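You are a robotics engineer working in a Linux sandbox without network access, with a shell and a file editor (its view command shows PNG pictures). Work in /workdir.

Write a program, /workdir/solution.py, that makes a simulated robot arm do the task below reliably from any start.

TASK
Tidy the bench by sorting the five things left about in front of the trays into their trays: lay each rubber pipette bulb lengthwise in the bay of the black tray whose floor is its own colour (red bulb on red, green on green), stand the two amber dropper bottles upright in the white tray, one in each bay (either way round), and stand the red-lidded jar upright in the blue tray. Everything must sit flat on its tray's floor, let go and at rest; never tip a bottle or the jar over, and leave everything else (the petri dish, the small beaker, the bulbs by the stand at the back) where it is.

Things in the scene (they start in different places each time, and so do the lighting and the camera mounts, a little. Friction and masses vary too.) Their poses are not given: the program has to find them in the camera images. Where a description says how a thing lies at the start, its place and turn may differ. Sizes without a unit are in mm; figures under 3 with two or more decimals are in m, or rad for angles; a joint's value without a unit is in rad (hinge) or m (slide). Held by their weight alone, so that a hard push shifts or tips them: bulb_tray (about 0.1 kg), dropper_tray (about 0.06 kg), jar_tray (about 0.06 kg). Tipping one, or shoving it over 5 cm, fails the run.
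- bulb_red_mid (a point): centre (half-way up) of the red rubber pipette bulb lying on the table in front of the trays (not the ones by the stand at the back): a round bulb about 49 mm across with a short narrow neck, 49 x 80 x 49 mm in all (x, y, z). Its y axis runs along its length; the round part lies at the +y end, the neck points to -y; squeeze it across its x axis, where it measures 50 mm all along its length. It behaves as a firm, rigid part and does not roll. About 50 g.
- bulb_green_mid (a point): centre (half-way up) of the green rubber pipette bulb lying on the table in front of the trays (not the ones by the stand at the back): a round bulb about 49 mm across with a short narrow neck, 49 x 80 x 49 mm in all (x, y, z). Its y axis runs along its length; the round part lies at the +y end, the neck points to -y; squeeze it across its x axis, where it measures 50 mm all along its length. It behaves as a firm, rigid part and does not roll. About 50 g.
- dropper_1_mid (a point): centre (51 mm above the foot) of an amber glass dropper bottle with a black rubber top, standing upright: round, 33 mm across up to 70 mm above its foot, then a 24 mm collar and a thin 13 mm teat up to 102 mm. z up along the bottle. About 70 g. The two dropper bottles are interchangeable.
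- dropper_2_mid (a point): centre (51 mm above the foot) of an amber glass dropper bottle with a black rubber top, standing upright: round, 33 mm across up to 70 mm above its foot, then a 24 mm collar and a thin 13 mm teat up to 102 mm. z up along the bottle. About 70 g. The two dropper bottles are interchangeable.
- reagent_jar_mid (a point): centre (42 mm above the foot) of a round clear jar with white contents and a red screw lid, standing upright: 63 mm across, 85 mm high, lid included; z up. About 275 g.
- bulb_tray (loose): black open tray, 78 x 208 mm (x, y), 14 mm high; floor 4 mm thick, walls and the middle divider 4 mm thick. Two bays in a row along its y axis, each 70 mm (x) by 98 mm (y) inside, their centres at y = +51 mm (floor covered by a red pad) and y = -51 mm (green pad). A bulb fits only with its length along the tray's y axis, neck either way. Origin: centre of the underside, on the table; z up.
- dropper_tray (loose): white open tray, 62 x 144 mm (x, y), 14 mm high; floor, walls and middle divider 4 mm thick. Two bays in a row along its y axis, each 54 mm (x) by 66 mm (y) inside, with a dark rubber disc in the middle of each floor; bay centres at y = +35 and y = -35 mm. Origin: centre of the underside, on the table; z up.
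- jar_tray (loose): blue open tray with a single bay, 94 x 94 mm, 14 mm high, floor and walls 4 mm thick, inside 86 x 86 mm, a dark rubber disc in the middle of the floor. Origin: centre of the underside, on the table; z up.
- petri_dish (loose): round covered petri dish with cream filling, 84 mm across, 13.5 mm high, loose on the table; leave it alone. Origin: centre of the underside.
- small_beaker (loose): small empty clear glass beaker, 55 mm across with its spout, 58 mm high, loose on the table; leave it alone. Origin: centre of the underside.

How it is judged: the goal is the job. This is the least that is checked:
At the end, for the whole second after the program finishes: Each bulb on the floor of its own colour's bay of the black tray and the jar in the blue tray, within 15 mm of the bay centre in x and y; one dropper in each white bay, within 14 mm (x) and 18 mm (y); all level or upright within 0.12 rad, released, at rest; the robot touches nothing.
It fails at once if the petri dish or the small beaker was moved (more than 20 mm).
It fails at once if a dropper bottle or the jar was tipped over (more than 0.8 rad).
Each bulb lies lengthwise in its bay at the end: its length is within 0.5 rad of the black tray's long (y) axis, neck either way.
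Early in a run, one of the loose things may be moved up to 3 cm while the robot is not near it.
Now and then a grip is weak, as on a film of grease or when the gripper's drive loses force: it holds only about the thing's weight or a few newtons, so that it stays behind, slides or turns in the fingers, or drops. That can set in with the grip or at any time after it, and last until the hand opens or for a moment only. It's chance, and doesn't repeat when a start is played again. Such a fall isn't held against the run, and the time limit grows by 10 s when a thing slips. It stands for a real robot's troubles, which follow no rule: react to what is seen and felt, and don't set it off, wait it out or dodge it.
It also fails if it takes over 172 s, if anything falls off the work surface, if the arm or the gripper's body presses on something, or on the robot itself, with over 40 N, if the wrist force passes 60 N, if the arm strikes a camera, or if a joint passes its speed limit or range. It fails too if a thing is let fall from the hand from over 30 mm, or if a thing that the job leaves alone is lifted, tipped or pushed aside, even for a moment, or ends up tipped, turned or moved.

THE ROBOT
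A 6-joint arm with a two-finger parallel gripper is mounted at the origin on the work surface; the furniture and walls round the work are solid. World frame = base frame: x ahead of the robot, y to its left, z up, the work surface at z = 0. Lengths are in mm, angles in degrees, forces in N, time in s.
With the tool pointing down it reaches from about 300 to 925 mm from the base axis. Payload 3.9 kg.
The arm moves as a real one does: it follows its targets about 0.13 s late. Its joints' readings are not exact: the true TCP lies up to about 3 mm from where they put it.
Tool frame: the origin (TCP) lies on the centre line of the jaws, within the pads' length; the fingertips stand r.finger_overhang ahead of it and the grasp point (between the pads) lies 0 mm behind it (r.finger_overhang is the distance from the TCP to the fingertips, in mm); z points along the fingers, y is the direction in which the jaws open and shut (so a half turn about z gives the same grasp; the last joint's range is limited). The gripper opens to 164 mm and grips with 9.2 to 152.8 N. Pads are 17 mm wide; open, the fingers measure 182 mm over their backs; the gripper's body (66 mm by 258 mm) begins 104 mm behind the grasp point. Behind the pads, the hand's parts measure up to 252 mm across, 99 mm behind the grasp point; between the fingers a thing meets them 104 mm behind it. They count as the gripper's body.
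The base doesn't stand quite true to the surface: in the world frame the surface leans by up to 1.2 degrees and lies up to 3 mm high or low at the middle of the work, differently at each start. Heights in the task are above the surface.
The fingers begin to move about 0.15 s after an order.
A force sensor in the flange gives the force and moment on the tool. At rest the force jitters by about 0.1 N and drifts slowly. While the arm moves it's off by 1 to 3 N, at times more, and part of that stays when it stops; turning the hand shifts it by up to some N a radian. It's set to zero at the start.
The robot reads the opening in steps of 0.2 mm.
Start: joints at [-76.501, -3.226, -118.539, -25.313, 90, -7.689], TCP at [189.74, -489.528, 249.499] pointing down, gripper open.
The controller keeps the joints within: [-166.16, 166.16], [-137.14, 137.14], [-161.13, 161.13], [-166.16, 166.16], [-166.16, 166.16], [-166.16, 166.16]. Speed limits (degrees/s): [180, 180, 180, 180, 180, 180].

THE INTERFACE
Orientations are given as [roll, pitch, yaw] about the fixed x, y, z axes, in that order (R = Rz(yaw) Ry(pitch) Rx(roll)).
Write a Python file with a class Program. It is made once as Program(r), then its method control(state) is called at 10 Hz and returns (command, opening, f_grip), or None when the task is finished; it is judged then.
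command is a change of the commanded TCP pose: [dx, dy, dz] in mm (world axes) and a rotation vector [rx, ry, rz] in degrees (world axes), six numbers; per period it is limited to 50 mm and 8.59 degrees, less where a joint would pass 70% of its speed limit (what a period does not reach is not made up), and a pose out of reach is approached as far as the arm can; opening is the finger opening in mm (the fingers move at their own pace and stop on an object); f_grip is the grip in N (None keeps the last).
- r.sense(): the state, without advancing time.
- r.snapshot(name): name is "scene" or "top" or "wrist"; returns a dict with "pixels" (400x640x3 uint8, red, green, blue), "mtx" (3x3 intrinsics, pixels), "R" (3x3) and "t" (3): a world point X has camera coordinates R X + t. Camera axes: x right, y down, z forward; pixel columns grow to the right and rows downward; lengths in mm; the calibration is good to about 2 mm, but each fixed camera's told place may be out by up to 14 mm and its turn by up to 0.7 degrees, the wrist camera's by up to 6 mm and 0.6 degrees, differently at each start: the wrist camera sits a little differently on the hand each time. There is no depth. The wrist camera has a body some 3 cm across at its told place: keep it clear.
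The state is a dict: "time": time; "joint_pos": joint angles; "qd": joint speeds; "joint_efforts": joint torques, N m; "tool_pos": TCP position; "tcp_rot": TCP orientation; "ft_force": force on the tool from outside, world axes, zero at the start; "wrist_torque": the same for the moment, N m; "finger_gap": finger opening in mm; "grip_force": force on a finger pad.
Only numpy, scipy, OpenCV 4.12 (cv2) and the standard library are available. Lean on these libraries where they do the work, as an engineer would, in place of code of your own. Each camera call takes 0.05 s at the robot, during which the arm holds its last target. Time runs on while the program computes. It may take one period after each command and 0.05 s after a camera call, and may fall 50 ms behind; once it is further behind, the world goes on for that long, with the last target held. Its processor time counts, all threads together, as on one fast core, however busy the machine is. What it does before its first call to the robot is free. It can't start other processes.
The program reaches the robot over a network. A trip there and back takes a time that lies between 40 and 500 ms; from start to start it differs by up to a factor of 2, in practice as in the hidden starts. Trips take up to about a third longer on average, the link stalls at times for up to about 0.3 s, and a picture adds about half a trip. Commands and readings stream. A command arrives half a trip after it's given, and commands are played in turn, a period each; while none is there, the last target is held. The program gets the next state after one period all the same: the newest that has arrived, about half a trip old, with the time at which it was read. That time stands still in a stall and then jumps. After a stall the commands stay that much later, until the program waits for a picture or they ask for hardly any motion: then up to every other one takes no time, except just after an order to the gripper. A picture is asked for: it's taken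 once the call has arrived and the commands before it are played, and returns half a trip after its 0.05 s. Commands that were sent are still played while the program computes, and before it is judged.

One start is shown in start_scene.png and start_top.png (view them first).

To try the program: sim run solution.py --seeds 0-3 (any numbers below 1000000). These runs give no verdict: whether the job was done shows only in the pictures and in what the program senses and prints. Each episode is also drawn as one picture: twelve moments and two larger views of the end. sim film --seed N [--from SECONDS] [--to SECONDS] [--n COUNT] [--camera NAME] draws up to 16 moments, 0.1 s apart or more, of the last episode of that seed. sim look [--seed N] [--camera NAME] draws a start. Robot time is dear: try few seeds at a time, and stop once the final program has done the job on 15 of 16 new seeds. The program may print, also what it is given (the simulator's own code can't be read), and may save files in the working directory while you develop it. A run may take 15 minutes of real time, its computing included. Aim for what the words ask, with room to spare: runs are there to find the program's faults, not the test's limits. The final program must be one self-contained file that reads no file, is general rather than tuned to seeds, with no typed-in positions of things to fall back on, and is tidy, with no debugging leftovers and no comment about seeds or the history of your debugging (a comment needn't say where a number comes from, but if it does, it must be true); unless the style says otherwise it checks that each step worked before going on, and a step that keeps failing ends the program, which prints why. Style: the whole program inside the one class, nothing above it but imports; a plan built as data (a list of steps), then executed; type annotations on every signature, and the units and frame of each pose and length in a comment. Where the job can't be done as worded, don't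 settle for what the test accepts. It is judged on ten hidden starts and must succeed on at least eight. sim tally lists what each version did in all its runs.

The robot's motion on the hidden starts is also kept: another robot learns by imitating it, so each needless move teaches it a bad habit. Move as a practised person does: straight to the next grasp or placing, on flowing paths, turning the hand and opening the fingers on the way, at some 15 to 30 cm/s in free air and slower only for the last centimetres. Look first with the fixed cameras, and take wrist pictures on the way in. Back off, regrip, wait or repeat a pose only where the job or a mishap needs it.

View /workdir/start_scene.png

View /workdir/start_top.png

```bash
cd /workdir; ls -la; sim --help; sim run --help; sim look --help; sim film --help; nproc; python3 -V
```

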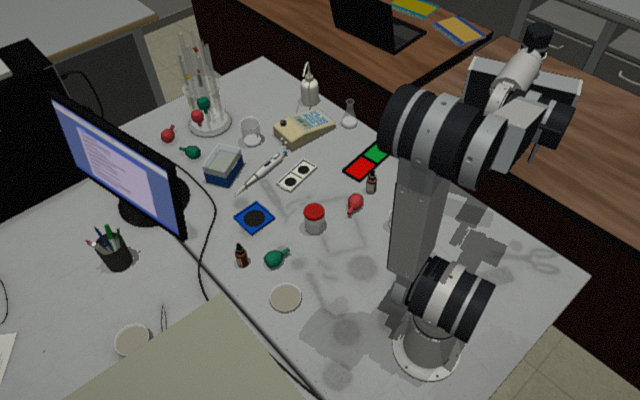

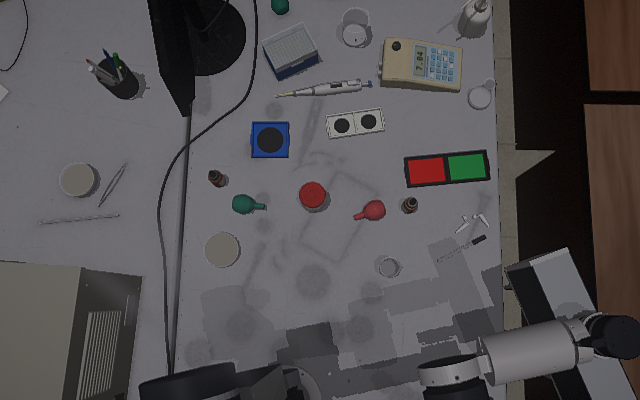

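```text
total 780
drwxr-xr-x  3 agent agent   4096 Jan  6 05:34 .
drwxr-xr-x 23 root  root    4096 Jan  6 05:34 ..
drwxr-xr-x  2 agent agent   4096 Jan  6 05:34 pics
-rw-r--r--  1 agent agent 455934 Jan  1  1970 start_scene.png
-rw-r--r--  1 agent agent 327060 Jan  1  1970 start_top.png
usage: sim [-h] {run,look,film,tally} ...

positional arguments:
  {run,look,film,tally}

options:
  -h, --help            show this help message and exit
usage: sim run [-h] [--seeds SEEDS] [--film] program

positional arguments:
  program

options:
  -h, --help     show this help message and exit
  --seeds SEEDS
  --film
usage: sim look [-h] [--seed SEED] [--camera CAMERA]

options:
  -h, --help       show this help message and exit
  --seed SEED
  --camera CAMERA
usage: sim film [-h] [--seed SEED] [--from START] [--to STOP] [--n N]
                [--camera CAMERA]

options:
  -h, --help       show this help message and exit
  --seed SEED
  --from START
  --to STOP
  --n N
  --camera CAMERA
4
Python 3.13.15
```

```bash
cd /workdir; for s in 1 2 3; do sim look --seed $s --camera top; done; sim look --seed 1 --camera wrist; sim look --seed 1; ls pics; sim tally
```

```text
picture: /workdir/pics/look_1.png
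picture: /workdir/pics/look_2.png
picture: /workdir/pics/look_3.png
picture: /workdir/pics/look_4.png
picture: /workdir/pics/look_5.png
look_1.png
look_2.png
look_3.png
look_4.png
look_5.png
no runs yet
```

```bash
cd /workdir; for s in 4 5 6 7 8 9; do sim look --seed $s --camera top; done; python3 -c "
import cv2,numpy as np
im=[cv2.imread(f'pics/look_{i}.png') for i in [1,2,3,6,7,8,9,10,11]]
print([i.shape for i in im])
cv2.imwrite('m.png',np.vstack([np.hstack(im[i:i+3]) for i in (0,3,6)]))
"
```

View /workdir/m.png

View /workdir/pics/look_4.png

```text
picture: /workdir/pics/look_6.png
picture: /workdir/pics/look_7.png
picture: /workdir/pics/look_8.png
picture: /workdir/pics/look_9.png
picture: /workdir/pics/look_10.png
picture: /workdir/pics/look_11.png
[(400, 640, 3), (400, 640, 3), (400, 640, 3), (400, 640, 3), (400, 640, 3), (400, 640, 3), (400, 640, 3), (400, 640, 3), (400, 640, 3)]
```

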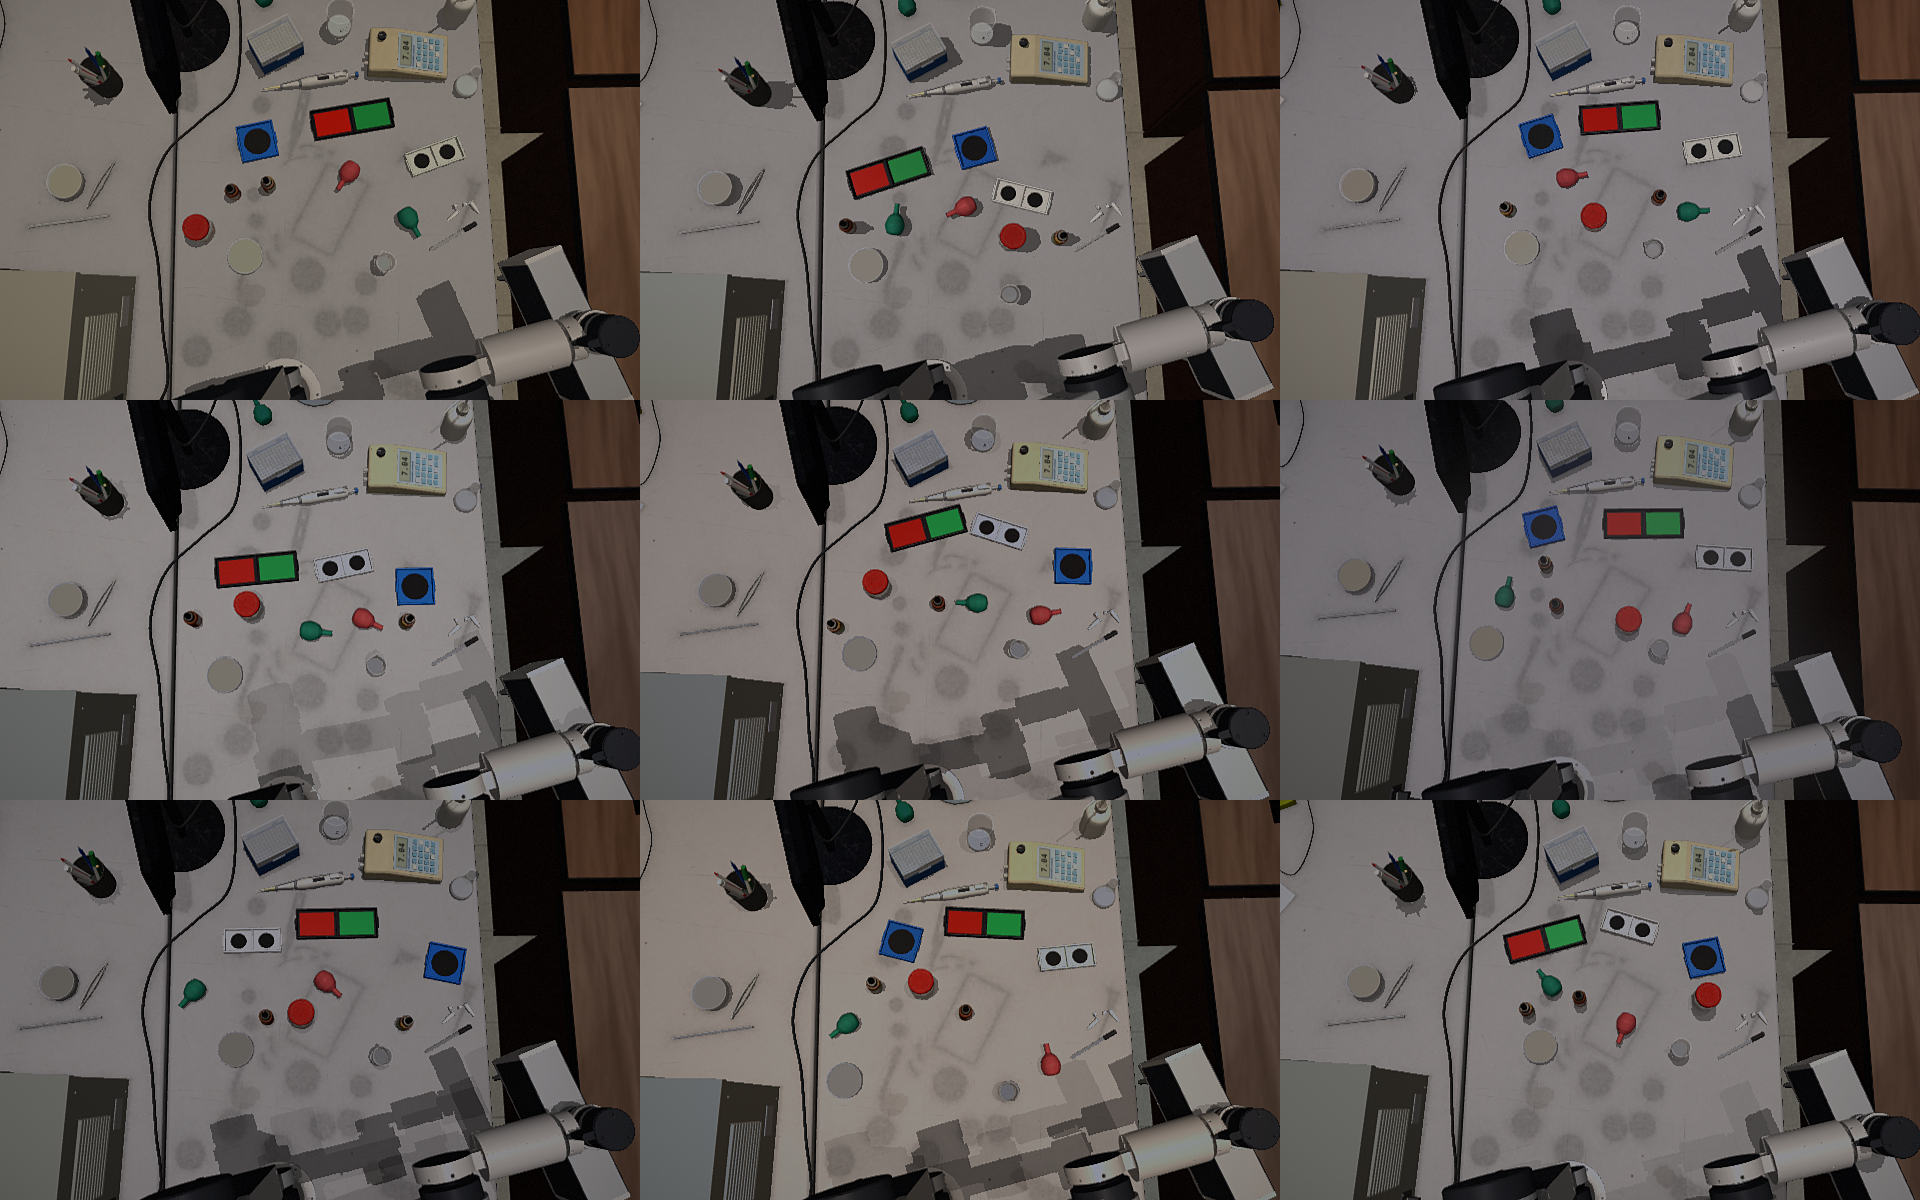

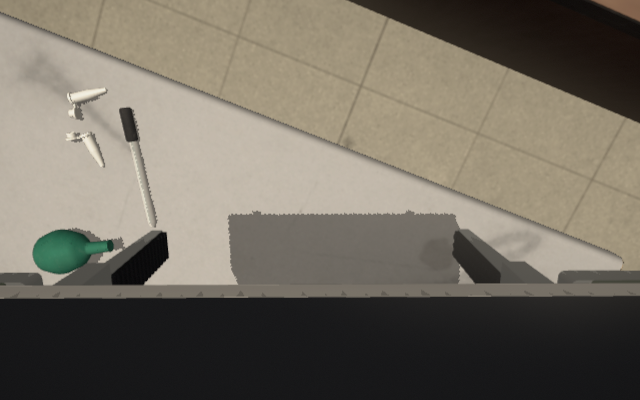

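```bash
cd /workdir; mkdir -p d; cat > probe.py <<'E'
import numpy as np, pickle, time, os
class Program:
    def __init__(s,r):
        s.r=r; print(r.finger_overhang, [a for a in dir(r) if a[0]!='_']); s.d={}
        print(r.sense())
        for n in ('top','scene','wrist'):
            s.d[n]=r.snapshot(n); print(n,{k:v for k,v in s.d[n].items() if k!='pixels'}, -np.array(s.d[n]['R']).T@s.d[n]['t'], r.sense()['time'])
        s.d['st']=r.sense()
        pickle.dump(s.d,open(f'd/p{len(os.listdir("d"))}.pkl','wb'))
    def control(s,st): return None
E
sim run probe.py --seeds 0-1
```

```text
seed 0: ran (1.91 s)
  peaks (forces smoothed over 0.04 s; joint_speed as a share of its limit): {'wrist_N': 0.05, 'joint_speed': 0.0}
  printed:
    11.0 ['PlanningError', 'finger_overhang', 'sense', 'snapshot']
    {'time': 0.0, 'joint_pos': array([ -76.50286916,   -3.22255115, -118.57309093,  -25.28840138,
             90.00033491,   -7.69333838]), 'qd': array([ 0.05053909, -0.06290619, -0.09348738, -0.04607792, -0.07372706,
           -0.00070836]), 'joint_efforts': array([-1.03233707e-01, -3.08628666e+01,  2.96581609e+01, -7.87389440e+00,
           -2.65055706e-02,  2.08844862e-02]), 'tool_pos': array([ 189.63534716, -489.15095244,  249.05215459]), 'tcp_rot': array([-1.79991350e+02,  6.15342388e-02, -6.88095263e+01]), 'ft_force': array([0., 0., 0.]), 'wrist_torque': array([-5.33934054e-05, -7.51262272e-04,  4.54446361e-04]), 'grip_force': 0.0, 'finger_gap': 164.052}
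    top {'mtx': array([[544.97062726,   0.        , 323.56475416],
           [  0.        , 544.97062726, 199.73042022],
           [  0.        ,   0.        ,   1.        ]]), 'R': array([[-0.00309451, -0.99995085, -0.00941876],
           [-0.98468542,  0.00468883, -0.17427749],
           [ 0.17431309,  0.00873522, -0.98465153]]), 't': array([ -75.32999544,  495.58859593, 1295.97784174])} [ 261.85984855  -88.97066964 1361.74699212] 0.1583
    scene {'mtx': array([[469.65204945,   0.        , 324.31807337],
           [  0.        , 469.65204945, 207.08414071],
           [  0.        ,   0.        ,   1.        ]]), 'R': array([[-0.69549013, -0.71805307, -0.02633021],
           [-0.55161696,  0.55704856, -0.62081852],
           [ 0.46044785, -0.41724896, -0.78351202]]), 't': array([ 234.96192231,  343.36729788, 1211.14897983])} [-204.85002055  482.79352648 1168.30515594] 0.3667
    wrist {'mtx': array([[425.25561864,   0.        , 323.661907  ],
           [  0.        , 425.25561864, 194.08242746],
           [  0.        ,   0.        ,   1.        ]]), 'R': array([[-9.32061683e-01, -3.62299611e-01, -1.06727362e-04],
           [-3.52289657e-01,  9.06240960e-01,  2.33707766e-01],
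           [-8.45755119e-02,  2.17867652e-01, -9.72306880e-01]]), 't': array([ -3.73072347, 479.26233805, 599.85296323])} [ 216.09477175 -566.36735788  471.23343475] 0.5667
seed 1: ran (1.97 s)
  peaks (forces smoothed over 0.04 s; joint_speed as a share of its limit): {'wrist_N': 0.05, 'joint_speed': 0.0}
  printed:
    11.0 ['PlanningError', 'finger_overhang', 'sense', 'snapshot']
    {'time': 0.0, 'joint_pos': array([ -76.50126742,   -3.22100466, -118.57569559,  -25.29042677,
             90.0004524 ,   -7.68809035]), 'qd': array([-0.02273751, -0.00745049, -0.06742295, -0.02603479,  0.09236283,
            0.07942383]), 'joint_efforts': array([  0.47910115, -31.26057523,  29.57181151,  -7.83992981,
             0.08822639,   0.04902086]), 'tool_pos': array([ 189.64714337, -489.13524137,  249.02126593]), 'tcp_rot': array([-1.79990954e+02,  6.36259642e-02, -6.88131723e+01]), 'ft_force': array([0., 0., 0.]), 'wrist_torque': array([0.00870756, 0.0058047 , 0.0032811 ]), 'grip_force': 0.0, 'finger_gap': 164.052}
    top {'mtx': array([[544.97062726,   0.        , 323.56475416],
           [  0.        , 544.97062726, 199.73042022],
           [  0.        ,   0.        ,   1.        ]]), 'R': array([[-1.88238230e-02, -9.99822816e-01, -5.46903716e-06],
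           [-9.90699966e-01,  1.86528029e-02, -1.34780006e-01],
           [ 1.34756227e-01, -2.53165681e-03, -9.90875547e-01]]), 't': array([ -74.83359608,  454.7174612 , 1302.05369771])} [ 273.62007479  -80.00573886 1351.4595831 ] 0.1583
    scene {'mtx': array([[469.65204945,   0.        , 324.31807337],
           [  0.        , 469.65204945, 207.08414071],
           [  0.        ,   0.        ,   1.        ]]), 'R': array([[-0.65650448, -0.75431055,  0.00417754],
           [-0.59021653,  0.51022291, -0.62555338],
           [ 0.46973004, -0.41314426, -0.78017018]]), 't': array([ 276.42019418,  365.70756441, 1200.15497605])} [-166.43109681  517.75142609 1163.93997428] 0.4
    wrist {'mtx': array([[425.25561864,   0.        , 323.661907  ],
           [  0.        , 425.25561864, 194.08242746],
           [  0.        ,   0.        ,   1.        ]]), 'R': array([[-9.32063912e-01, -3.62293877e-01, -9.85590651e-05],
           [-3.52282552e-01,  9.06244463e-01,  2.33704891e-01],
           [-8.45805325e-02,  2.17862616e-01, -9.72307572e-01]]), 't': array([ -3.73331501, 479.26329158, 599.85778205])} [ 216.09269804 -566.36884708  471.23972019] 0.6083
2 run
```

```bash
cd /workdir; python3 -c "
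import cv2,numpy as np,pickle
d=[pickle.load(open(f'd/p{i}.pkl','rb')) for i in (0,1)]
up=lambda a,k:cv2.resize(a[...,::-1],None,fx=k,fy=k,interpolation=cv2.INTER_CUBIC)
cv2.imwrite('m.png',np.vstack([up(x['top']['pixels'][90:300,170:510],4) for x in d]))
cv2.imwrite('m2.png',np.vstack([up(d[0]['wrist']['pixels'],2.5),up(d[0]['scene']['pixels'],2.5)]))
for x in d:
  s=x['top']
  def bp(u,v,z):
    c=-s['R'].T@s['t']; r=s['R'].T@np.linalg.solve(s['mtx'],[u,v,1]); return (c+r*(z-c[2])/r[2]).round()
  for p in [(190,100,0),(490,100,0),(190,300,0),(490,300,0),(330,90,0),(420,80,30),(280,5,25),(465,90,0),(65,180,0),(210,40,0)]: print(p,bp(*p))
"
```

View /workdir/m.png

View /workdir/m2.png

```text
(190, 100, 0) [722. 254.   0.]
(490, 100, 0) [ 708. -515.    0.]
(190, 300, 0) [217. 247.   0.]
(490, 300, 0) [ 203. -485.    0.]
(330, 90, 0) [ 742. -105.    0.]
(420, 80, 30) [ 754. -332.   30.]
(280, 5, 25) [963.  20.  25.]
(465, 90, 0) [ 735. -453.    0.]
(65, 180, 0) [520. 566.   0.]
(210, 40, 0) [883. 205.   0.]
(190, 100, 0) [771. 273.   0.]
(490, 100, 0) [ 766. -513.    0.]
(190, 300, 0) [254. 253.   0.]
(490, 300, 0) [ 251. -484.    0.]
(330, 90, 0) [796. -95.   0.]
(420, 80, 30) [ 810. -327.   30.]
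(280, 5, 25) [1025.   37.   25.]
(465, 90, 0) [ 794. -449.    0.]
(65, 180, 0) [558. 586.   0.]
(210, 40, 0) [939. 226.   0.]
```

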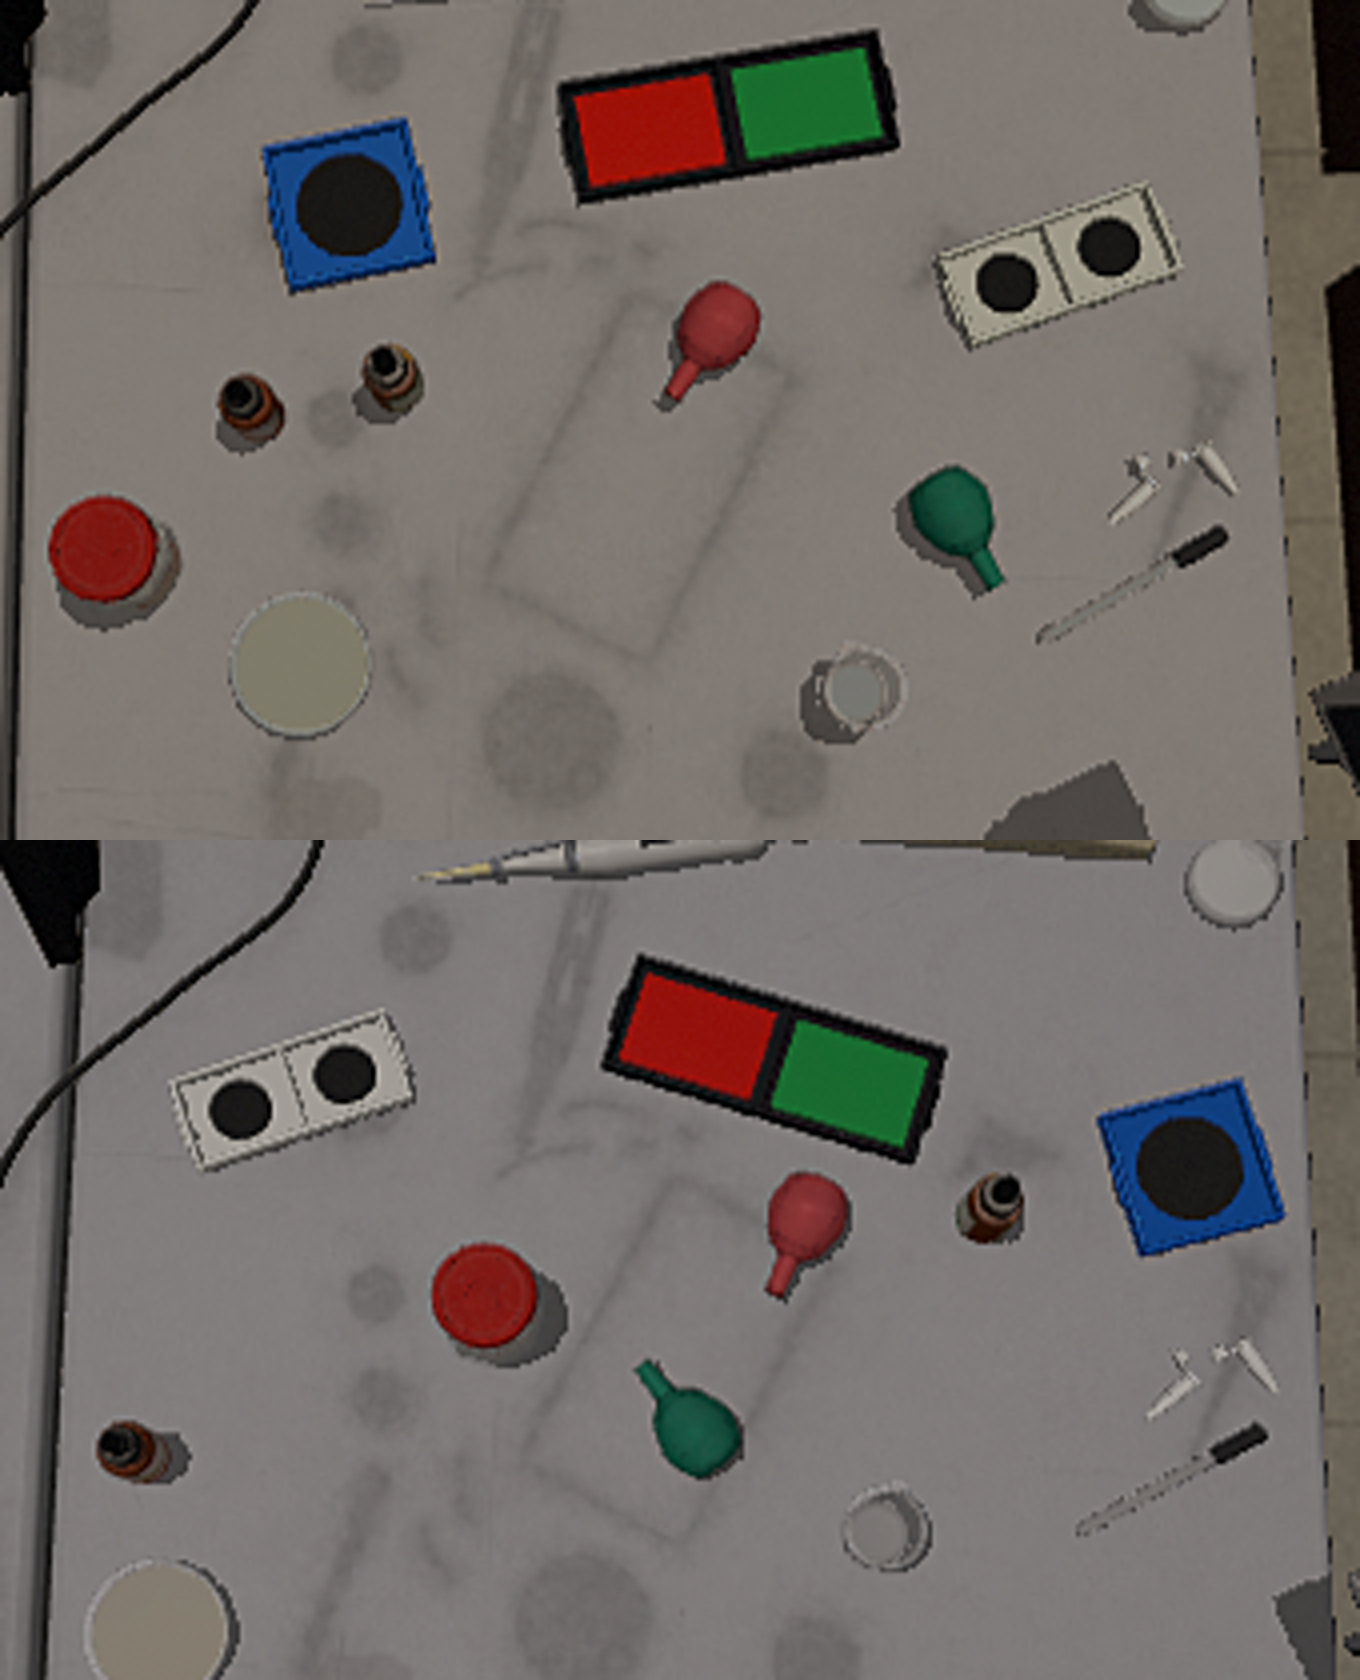

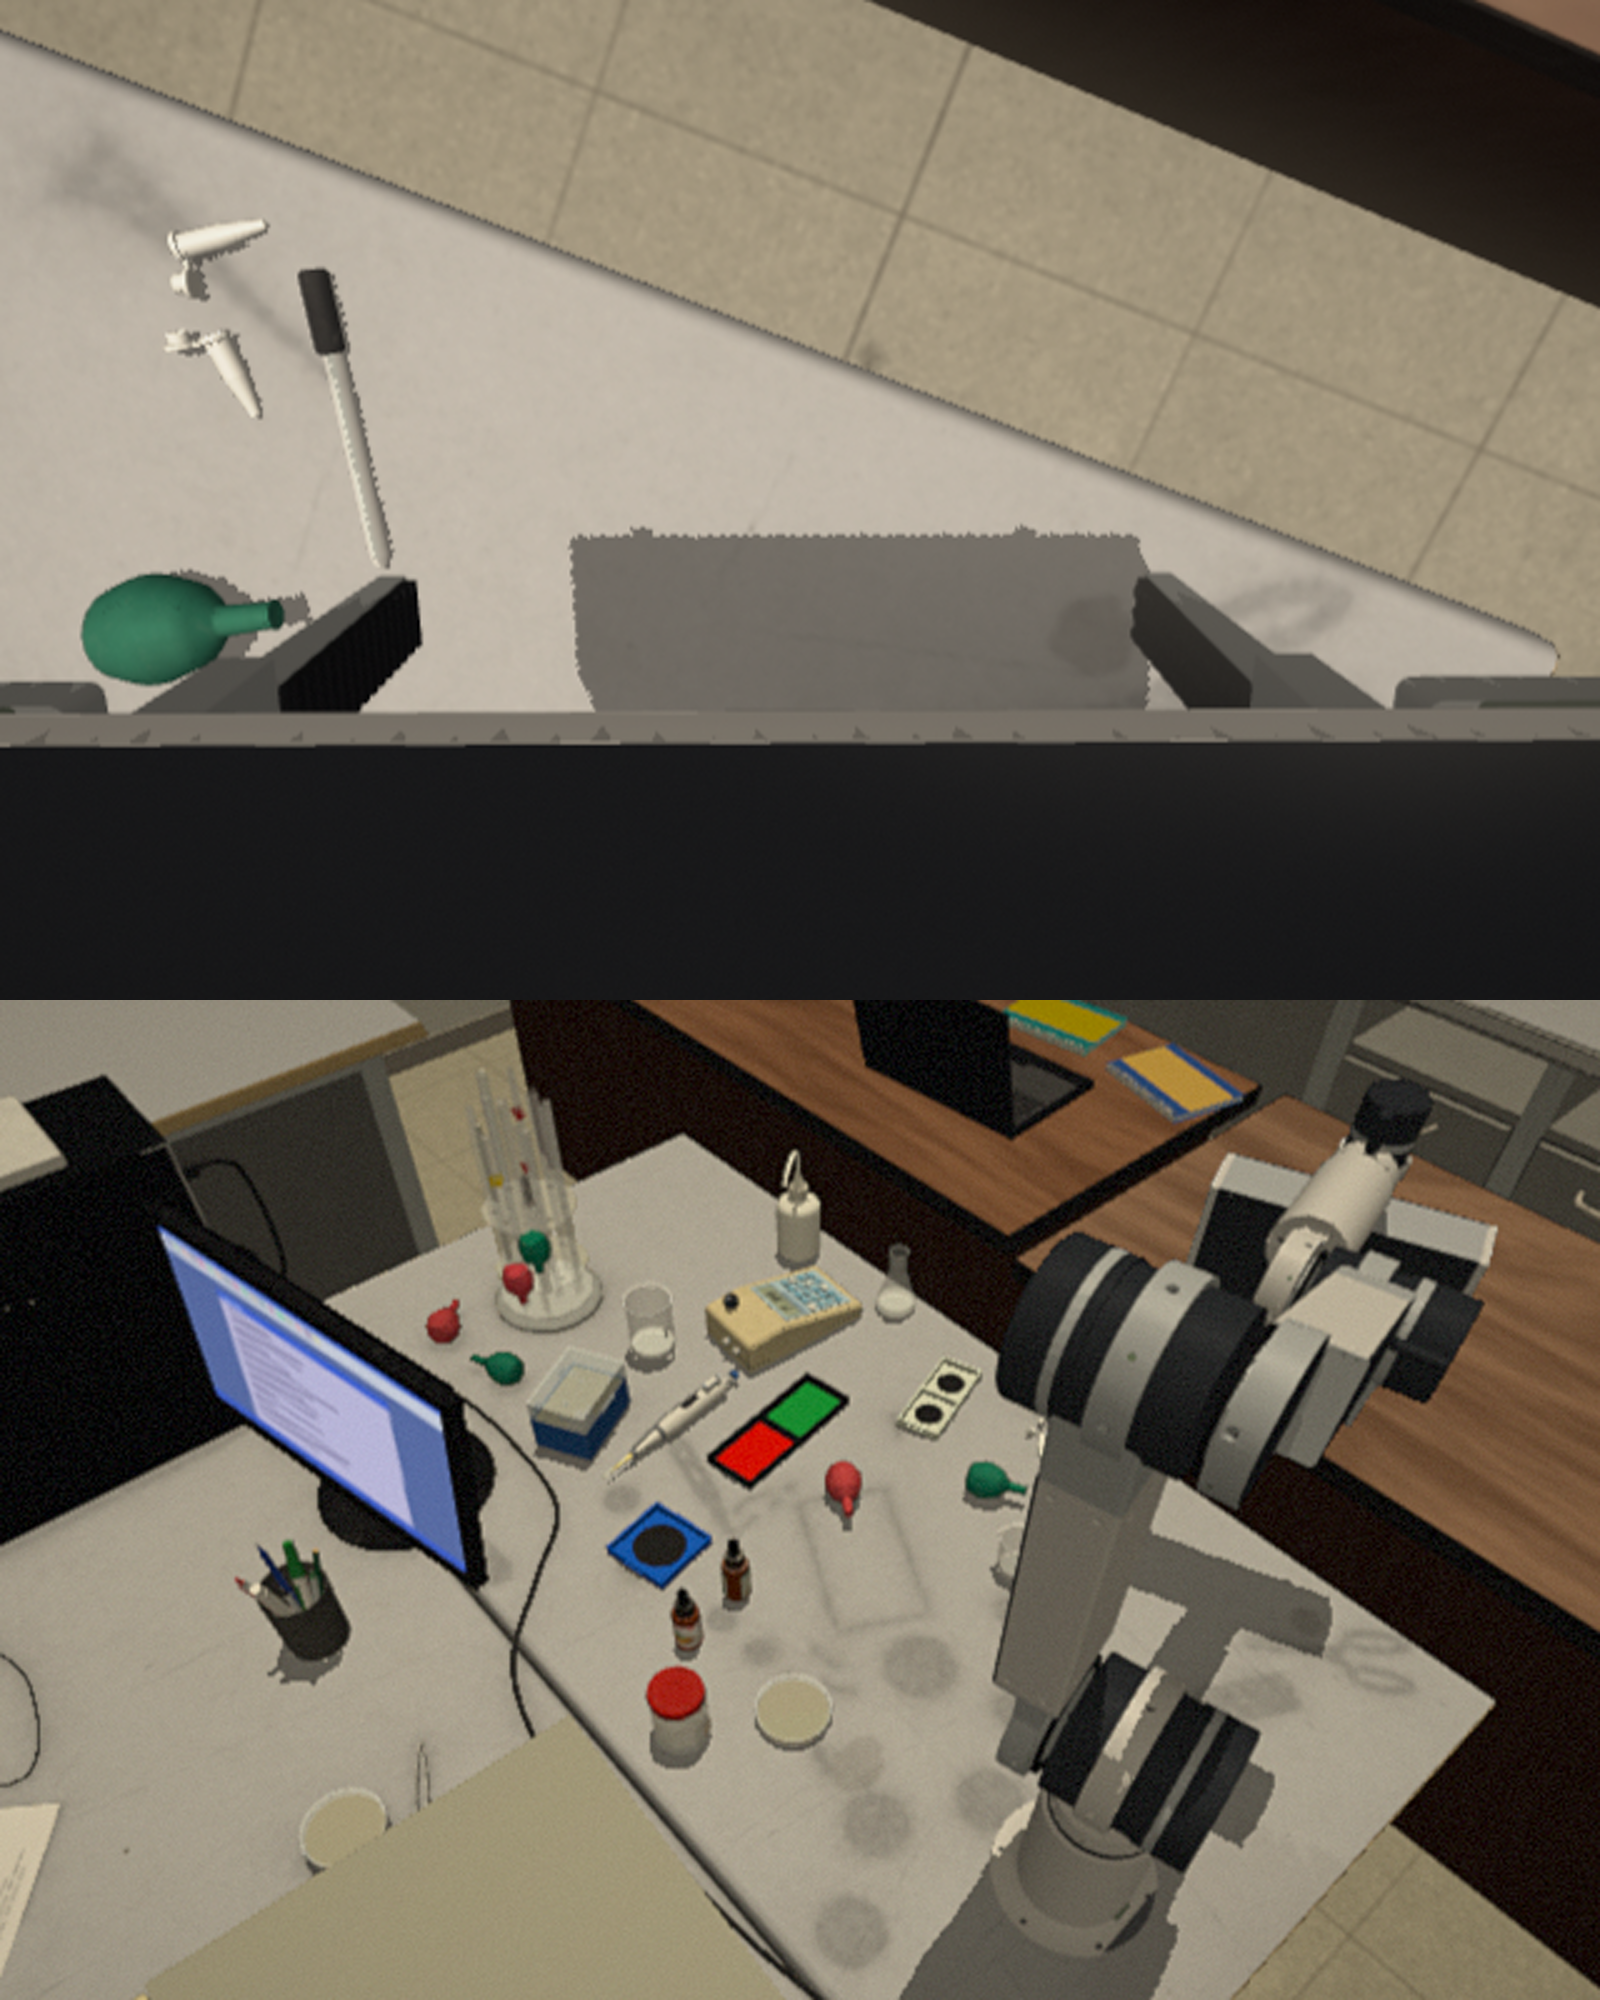

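```bash
cd /workdir; cat > probe.py <<'E'
import numpy as np, pickle, time, os
from scipy.spatial.transform import Rotation as Ro
class Program:
    def __init__(s,r):
        s.r=r; s.st=r.sense(); s.p=s.st['tool_pos'].copy(); s.yaw=s.st['tcp_rot'][2]; s.g=s.run(); s.o=164; s.pics=[]; s.log=[]
    def snap(s,n):
        t=s.r.sense()['time']; d=s.r.snapshot(n); d['st']=s.r.sense(); d['name']=n; s.pics.append(d); print(n,t,d['st']['time'],d['st']['tool_pos'],d['st']['joint_pos'].round(), d['st']['finger_gap'])
    def move(s,p,yaw,o):
        p0,y0=s.p.copy(),s.yaw; n=int(max(np.linalg.norm(p-p0)/20,abs(yaw-y0)/5,5))
        for i in range(1,n+1):
            u=i/n;u=u*u*(3-2*u); q=p0+(np.array(p)-p0)*u; y=y0+(yaw-y0)*u
            c=[*(q-s.p),0,0,y-s.yaw]; s.p,s.yaw=q,y
            yield c,o,20
    def run(s):
        for n in('top','scene','wrist'): s.snap(n)
        for p,y,o in [((440,-280,130),-20,80),((560,-140,130),30,80),((520,75,150),0,60),((430,230,150),20,93),((630,100,130),0,63),((690,-100,130),90,50),((590,-340,140),-30,33)]:
            yield from s.move(np.array(p,float),y,o)
            s.snap('wrist')
        s.snap('top'); s.snap('scene')
        pickle.dump((s.pics,s.log),open('d/survey.pkl','wb'))
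    def control(s,st):
        s.log.append((st,s.p.copy(),s.yaw)); return next(s.g,None)
E
sim run probe.py --seeds 1; python3 -c "
import cv2,numpy as np,pickle
P,L=pickle.load(open('d/survey.pkl','rb'))
im=[p['pixels'][...,::-1] for p in P[3:]]
cv2.imwrite('m.png',np.vstack([np.hstack(im[i:i+3]) for i in (0,3,6)]))
for st,p,y in L[:50]: print(round(st['time'],2),st['tool_pos'].round(1),p.round(1),st['tcp_rot'].round(1),round(y,1),st['finger_gap'],st['ft_force'].round(1))
"
```

View /workdir/m.png

```text
seed 1: ran (13.83 s)
  peaks (forces smoothed over 0.04 s; joint_speed as a share of its limit): {'wrist_N': 2.33, 'joint_speed': 0.49}
  printed:
    top 0.0 0.1583 [ 189.64580637 -489.12715613  249.04221651] [ -77.   -3. -119.  -25.   90.   -8.] 164.052
    scene 0.1583 0.4 [ 189.5947781  -489.11429963  249.01538371] [ -77.   -3. -119.  -25.   90.   -8.] 164.052
    wrist 0.4 0.6083 [ 189.63151258 -489.09531292  249.01883592] [ -77.   -3. -119.  -25.   90.   -8.] 164.052
    wrist 2.3167 2.55 [ 438.47261434 -281.00518244  130.8961067 ] [ -40.    8. -131.  -49.   90.  -20.] 80.073
    wrist 3.5333 3.775 [ 558.80357319 -142.25247219  130.73767121] [ -21.   14. -122.  -47.   90.  -51.] 80.073
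    wrist 4.7667 5.0083 [521.50763845  71.68982232 150.54434511] [   0.    6. -128.  -45.   90.   -0.] 59.891999999999996
    wrist 5.8 6.0583 [431.23520393 227.21919199 150.34017977] [  19.    1. -134.  -45.   90.   -0.] 93.09299999999999
    wrist 7.1583 7.3833 [627.69513334 100.8922766  130.60734582] [   3.   21. -113.  -43.   90.    3.] 62.93
    wrist 9.175 9.4083 [689.74267261 -99.31509573 130.47736307] [ -14.   27. -102.  -39.   90. -103.] 49.91
    wrist 11.8 12.0333 [ 590.19059816 -339.69274157  140.54166489] [ -36.   25. -104.  -39.   90.   -6.] 32.984
    top 12.0333 12.25 [ 590.11542614 -340.23810572  140.49451344] [ -36.   25. -104.  -39.   90.   -6.] 32.984
    scene 12.25 12.475 [ 590.11749059 -340.30068636  140.48562458] [ -36.   25. -104.  -39.   90.   -6.] 32.984
seed 1 drawn, picture: /workdir/pics/film_3_1.png
1 run
0.0 [ 189.6 -489.1  249. ] [ 189.6 -489.1  249. ] [-1.80e+02  1.00e-01 -6.88e+01] -68.8 164.052 [0. 0. 0.]
0.72 [ 189.6 -489.1  249. ] [ 192.1 -487.   247.8] [-1.80e+02  1.00e-01 -6.88e+01] -68.3 164.052 [-0.1 -0.1  0.1]
0.82 [ 189.7 -489.1  249.1] [ 199.2 -481.1  244.5] [-1.80e+02  1.00e-01 -6.88e+01] -66.9 164.052 [-0.6 -0.  -0.1]
0.9 [ 191.1 -488.3  248.8] [ 210.3 -471.9  239.2] [-180.     0.   -68.6] -64.8 163.40099999999998 [-1.  -0.5  0.7]
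1.01 [ 196.6 -483.8  246.3] [ 224.7 -459.8  232.4] [180.   -0.  -67.5] -62.0 151.46599999999998 [-1.6 -1.4  0.9]
1.12 [ 206.9 -475.3  241.4] [ 241.9 -445.5  224.2] [180.   -0.  -65.5] -58.6 135.625 [-0.9 -0.6  0.2]
1.21 [ 218.9 -465.4  235.7] [ 261.2 -429.4  215. ] [180.    0.  -63.2] -54.9 122.17099999999999 [-0.3 -0.2 -0.3]
1.32 [ 236.2 -451.2  227.5] [ 282.  -412.   205.1] [180.    0.  -59.8] -50.8 105.89599999999999 [-0.1 -0.2  1.3]
1.41 [ 252.9 -437.2  219.9] [ 303.8 -393.8  194.8] [180.   -0.  -56.6] -46.6 92.225 [0.7 0.8 0.1]
1.47 [ 264.5 -427.8  214.8] [ 325.9 -375.4  184.3] [ 1.80e+02 -1.00e-01 -5.43e+01] -42.3 84.413 [ 1.2  1.3 -0.3]
1.62 [ 296.  -401.6  199.9] [ 347.6 -357.2  173.9] [ 1.80e+02 -1.00e-01 -4.82e+01] -38.0 80.29 [ 0.4  2.9 -0.5]
1.71 [ 316.1 -384.9  190.5] [ 368.5 -339.8  164. ] [ 1.80e+02 -1.00e-01 -4.43e+01] -33.9 80.073 [ 0.8  1.4 -0.5]
1.81 [ 337.8 -366.7  180.1] [ 387.8 -323.6  154.8] [ 1.8e+02 -1.0e-01 -4.0e+01] -30.2 80.073 [1.2 3.2 0.7]
1.9 [ 356.8 -350.6  171. ] [ 404.9 -309.3  146.7] [ 1.80e+02 -1.00e-01 -3.63e+01] -26.8 80.073 [2.8 3.1 0.4]
2.01 [ 377.5 -333.3  161.2] [ 419.4 -297.2  139.8] [ 1.80e+02 -1.00e-01 -3.23e+01] -24.0 80.073 [ 2.4  3.  -0.7]
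2.11 [ 395.4 -318.2  152.6] [ 430.4 -288.   134.6] [ 1.80e+02 -1.00e-01 -2.88e+01] -21.9 80.073 [ 2.3  4.1 -0.2]
2.21 [ 411.  -304.8  145. ] [ 437.5 -282.1  131.2] [180.   -0.  -25.7] -20.5 80.073 [ 3.7  4.9 -0.3]
2.32 [ 423.9 -292.6  137.7] [ 440. -280.  130.] [-180.    0.  -23.] -20.0 80.073 [ 3.2  5.2 -0.3]
2.64 [ 439.6 -280.4  130.6] [ 443.4 -276.1  130. ] [-180.     0.   -20.1] -18.6 80.073 [2.3 4.6 0.1]
2.74 [ 440.2 -280.1  130.6] [ 452.5 -265.4  130. ] [180.   -0.  -19.9] -14.8 80.073 [ 1.3  3.1 -0.2]
2.85 [ 443.1 -277.   130.6] [ 465.9 -249.8  130. ] [180.   -0.  -18.7] -9.2 80.073 [1.2 2.7 0.2]
2.95 [ 450.4 -269.1  130.8] [ 482.2 -230.7  130. ] [ 1.80e+02 -1.00e-01 -1.58e+01] -2.4 80.073 [0.2 2.7 0.3]
3.04 [ 460.9 -257.1  130.9] [ 500. -210.  130.] [ 1.80e+02 -1.00e-01 -1.15e+01] 5.0 80.073 [ 1.   3.3 -0.5]
3.15 [ 477.  -238.6  130.9] [ 517.8 -189.3  130. ] [ 1.8e+02 -1.0e-01 -4.8e+00] 12.4 80.073 [1.8 4.9 0.4]
3.23 [ 489.6 -224.   130.9] [ 534.1 -170.2  130. ] [ 1.8e+02 -1.0e-01  4.0e-01] 19.2 80.073 [ 2.6  6.  -0.8]
3.34 [ 509.9 -200.3  130.9] [ 547.5 -154.6  130. ] [ 1.799e+02 -1.000e-01  8.800e+00] 24.8 80.073 [ 1.1  6.9 -0.8]
3.44 [ 526.6 -180.7  130.9] [ 556.6 -143.9  130. ] [ 1.799e+02 -1.000e-01  1.580e+01] 28.6 80.073 [1.8 7.3 1.2]
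3.53 [ 540.  -164.9  130.9] [ 560. -140.  130.] [ 1.799e+02 -1.000e-01  2.140e+01] 30.0 80.073 [ 0.2  8.9 -0.5]
3.88 [ 559.9 -140.8  130.6] [ 558.9 -134.   130.6] [180.   -0.   29.8] 29.2 80.073 [ 0.5  9.1 -0.2]
3.98 [ 560.1 -140.   130.6] [ 555.8 -117.6  132.1] [180.   -0.   29.9] 26.9 80.073 [ 0.1  7.8 -0.3]
4.08 [ 559.9 -135.7  131.1] [551.4 -93.6 134.3] [180.   -0.   29.2] 23.5 78.33699999999999 [ 1.1  6.7 -0.6]
4.17 [ 557.5 -123.1  132.2] [545.9 -64.3 137. ] [180.   -0.   27.5] 19.4 66.18499999999999 [ 1.4  6.  -0.1]
4.26 [ 554.6 -106.3  133.8] [540.  -32.5 140. ] [180.   -0.   25.1] 15.0 60.977 [1.7 5.2 0. ]
4.38 [549.4 -76.5 136.7] [534.1  -0.7 143. ] [180.  -0.  21.] 10.6 60.108999999999995 [1.9 6.5 0.9]
4.47 [544.2 -47.5 139.4] [528.6  28.6 145.7] [180.  -0.  17.] 6.5 60.108999999999995 [1.6 6.7 0.2]
4.58 [538.5 -16.4 142.4] [524.2  52.6 147.9] [180.   -0.   12.7] 3.1 60.108999999999995 [2.7 7.1 1. ]
4.67 [532.9  13.5 145.2] [521.1  69.  149.4] [ 1.8e+02 -1.0e-01  8.6e+00] 0.8 60.108999999999995 [ 2.1  6.5 -0.3]
4.77 [528.3  37.5 147.4] [520.  75. 150.] [ 1.8e+02 -1.0e-01  5.2e+00] 0.0 59.891999999999996 [2.  8.1 0.1]
5.11 [520.8  73.9 150.6] [516.1  81.7 150. ] [180.   -0.    0.2] 0.9 59.891999999999996 [2.3 6.3 0.3]
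5.2 [520.2  74.9 150.5] [505.9  99.2 150. ] [-1.8e+02 -0.0e+00  1.0e-01] 3.1 59.891999999999996 [3.1 5.2 0.2]
5.29 [517.6  78.9 150.4] [491.5 124.  150. ] [180.    0.    0.6] 6.3 60.977 [3.1 3.2 0. ]
5.41 [508.8  93.9 150.3] [475.  152.5 150. ] [1.8e+02 1.0e-01 2.4e+00] 10.0 74.865 [ 2.7  3.6 -0.8]
5.5 [497.7 113.4 150.3] [458.5 181.  150. ] [-1.8e+02  1.0e-01  4.9e+00] 13.7 87.88499999999999 [ 2.8  4.3 -0. ]
5.61 [481.5 141.8 150.3] [444.1 205.8 150. ] [1.8e+02 1.0e-01 8.6e+00] 16.9 92.442 [ 2.4  6.7 -0.4]
5.7 [467.  166.8 150.3] [433.9 223.3 150. ] [-1.80e+02  1.00e-01  1.18e+01] 19.1 92.876 [ 1.   6.9 -0.6]
5.8 [452.6 191.5 150.4] [430. 230. 150.] [-180.    0.   15.] 20.0 93.09299999999999 [ 1.4  8.4 -0.5]
6.15 [430.3 229.  150.4] [434.7 227.  149.5] [-180.     0.    19.9] 19.5 93.09299999999999 [ 1.1  8.1 -0.2]
6.25 [430.3 229.2 150.4] [447.4 218.7 148.3] [-180.    0.   20.] 18.3 93.09299999999999 [0.3 8.8 0.6]
6.36 [433.6 226.7 149.7] [466.5 206.3 146.3] [-1.80e+02  1.00e-01  1.95e+01] 16.3 90.489 [-0.7  9.3 -0.3]
6.45 [443.4 220.8 149. ] [490.1 190.9 144. ] [-180.     0.    18.6] 14.0 79.205 [-0.1  8.9 -0.1]
```

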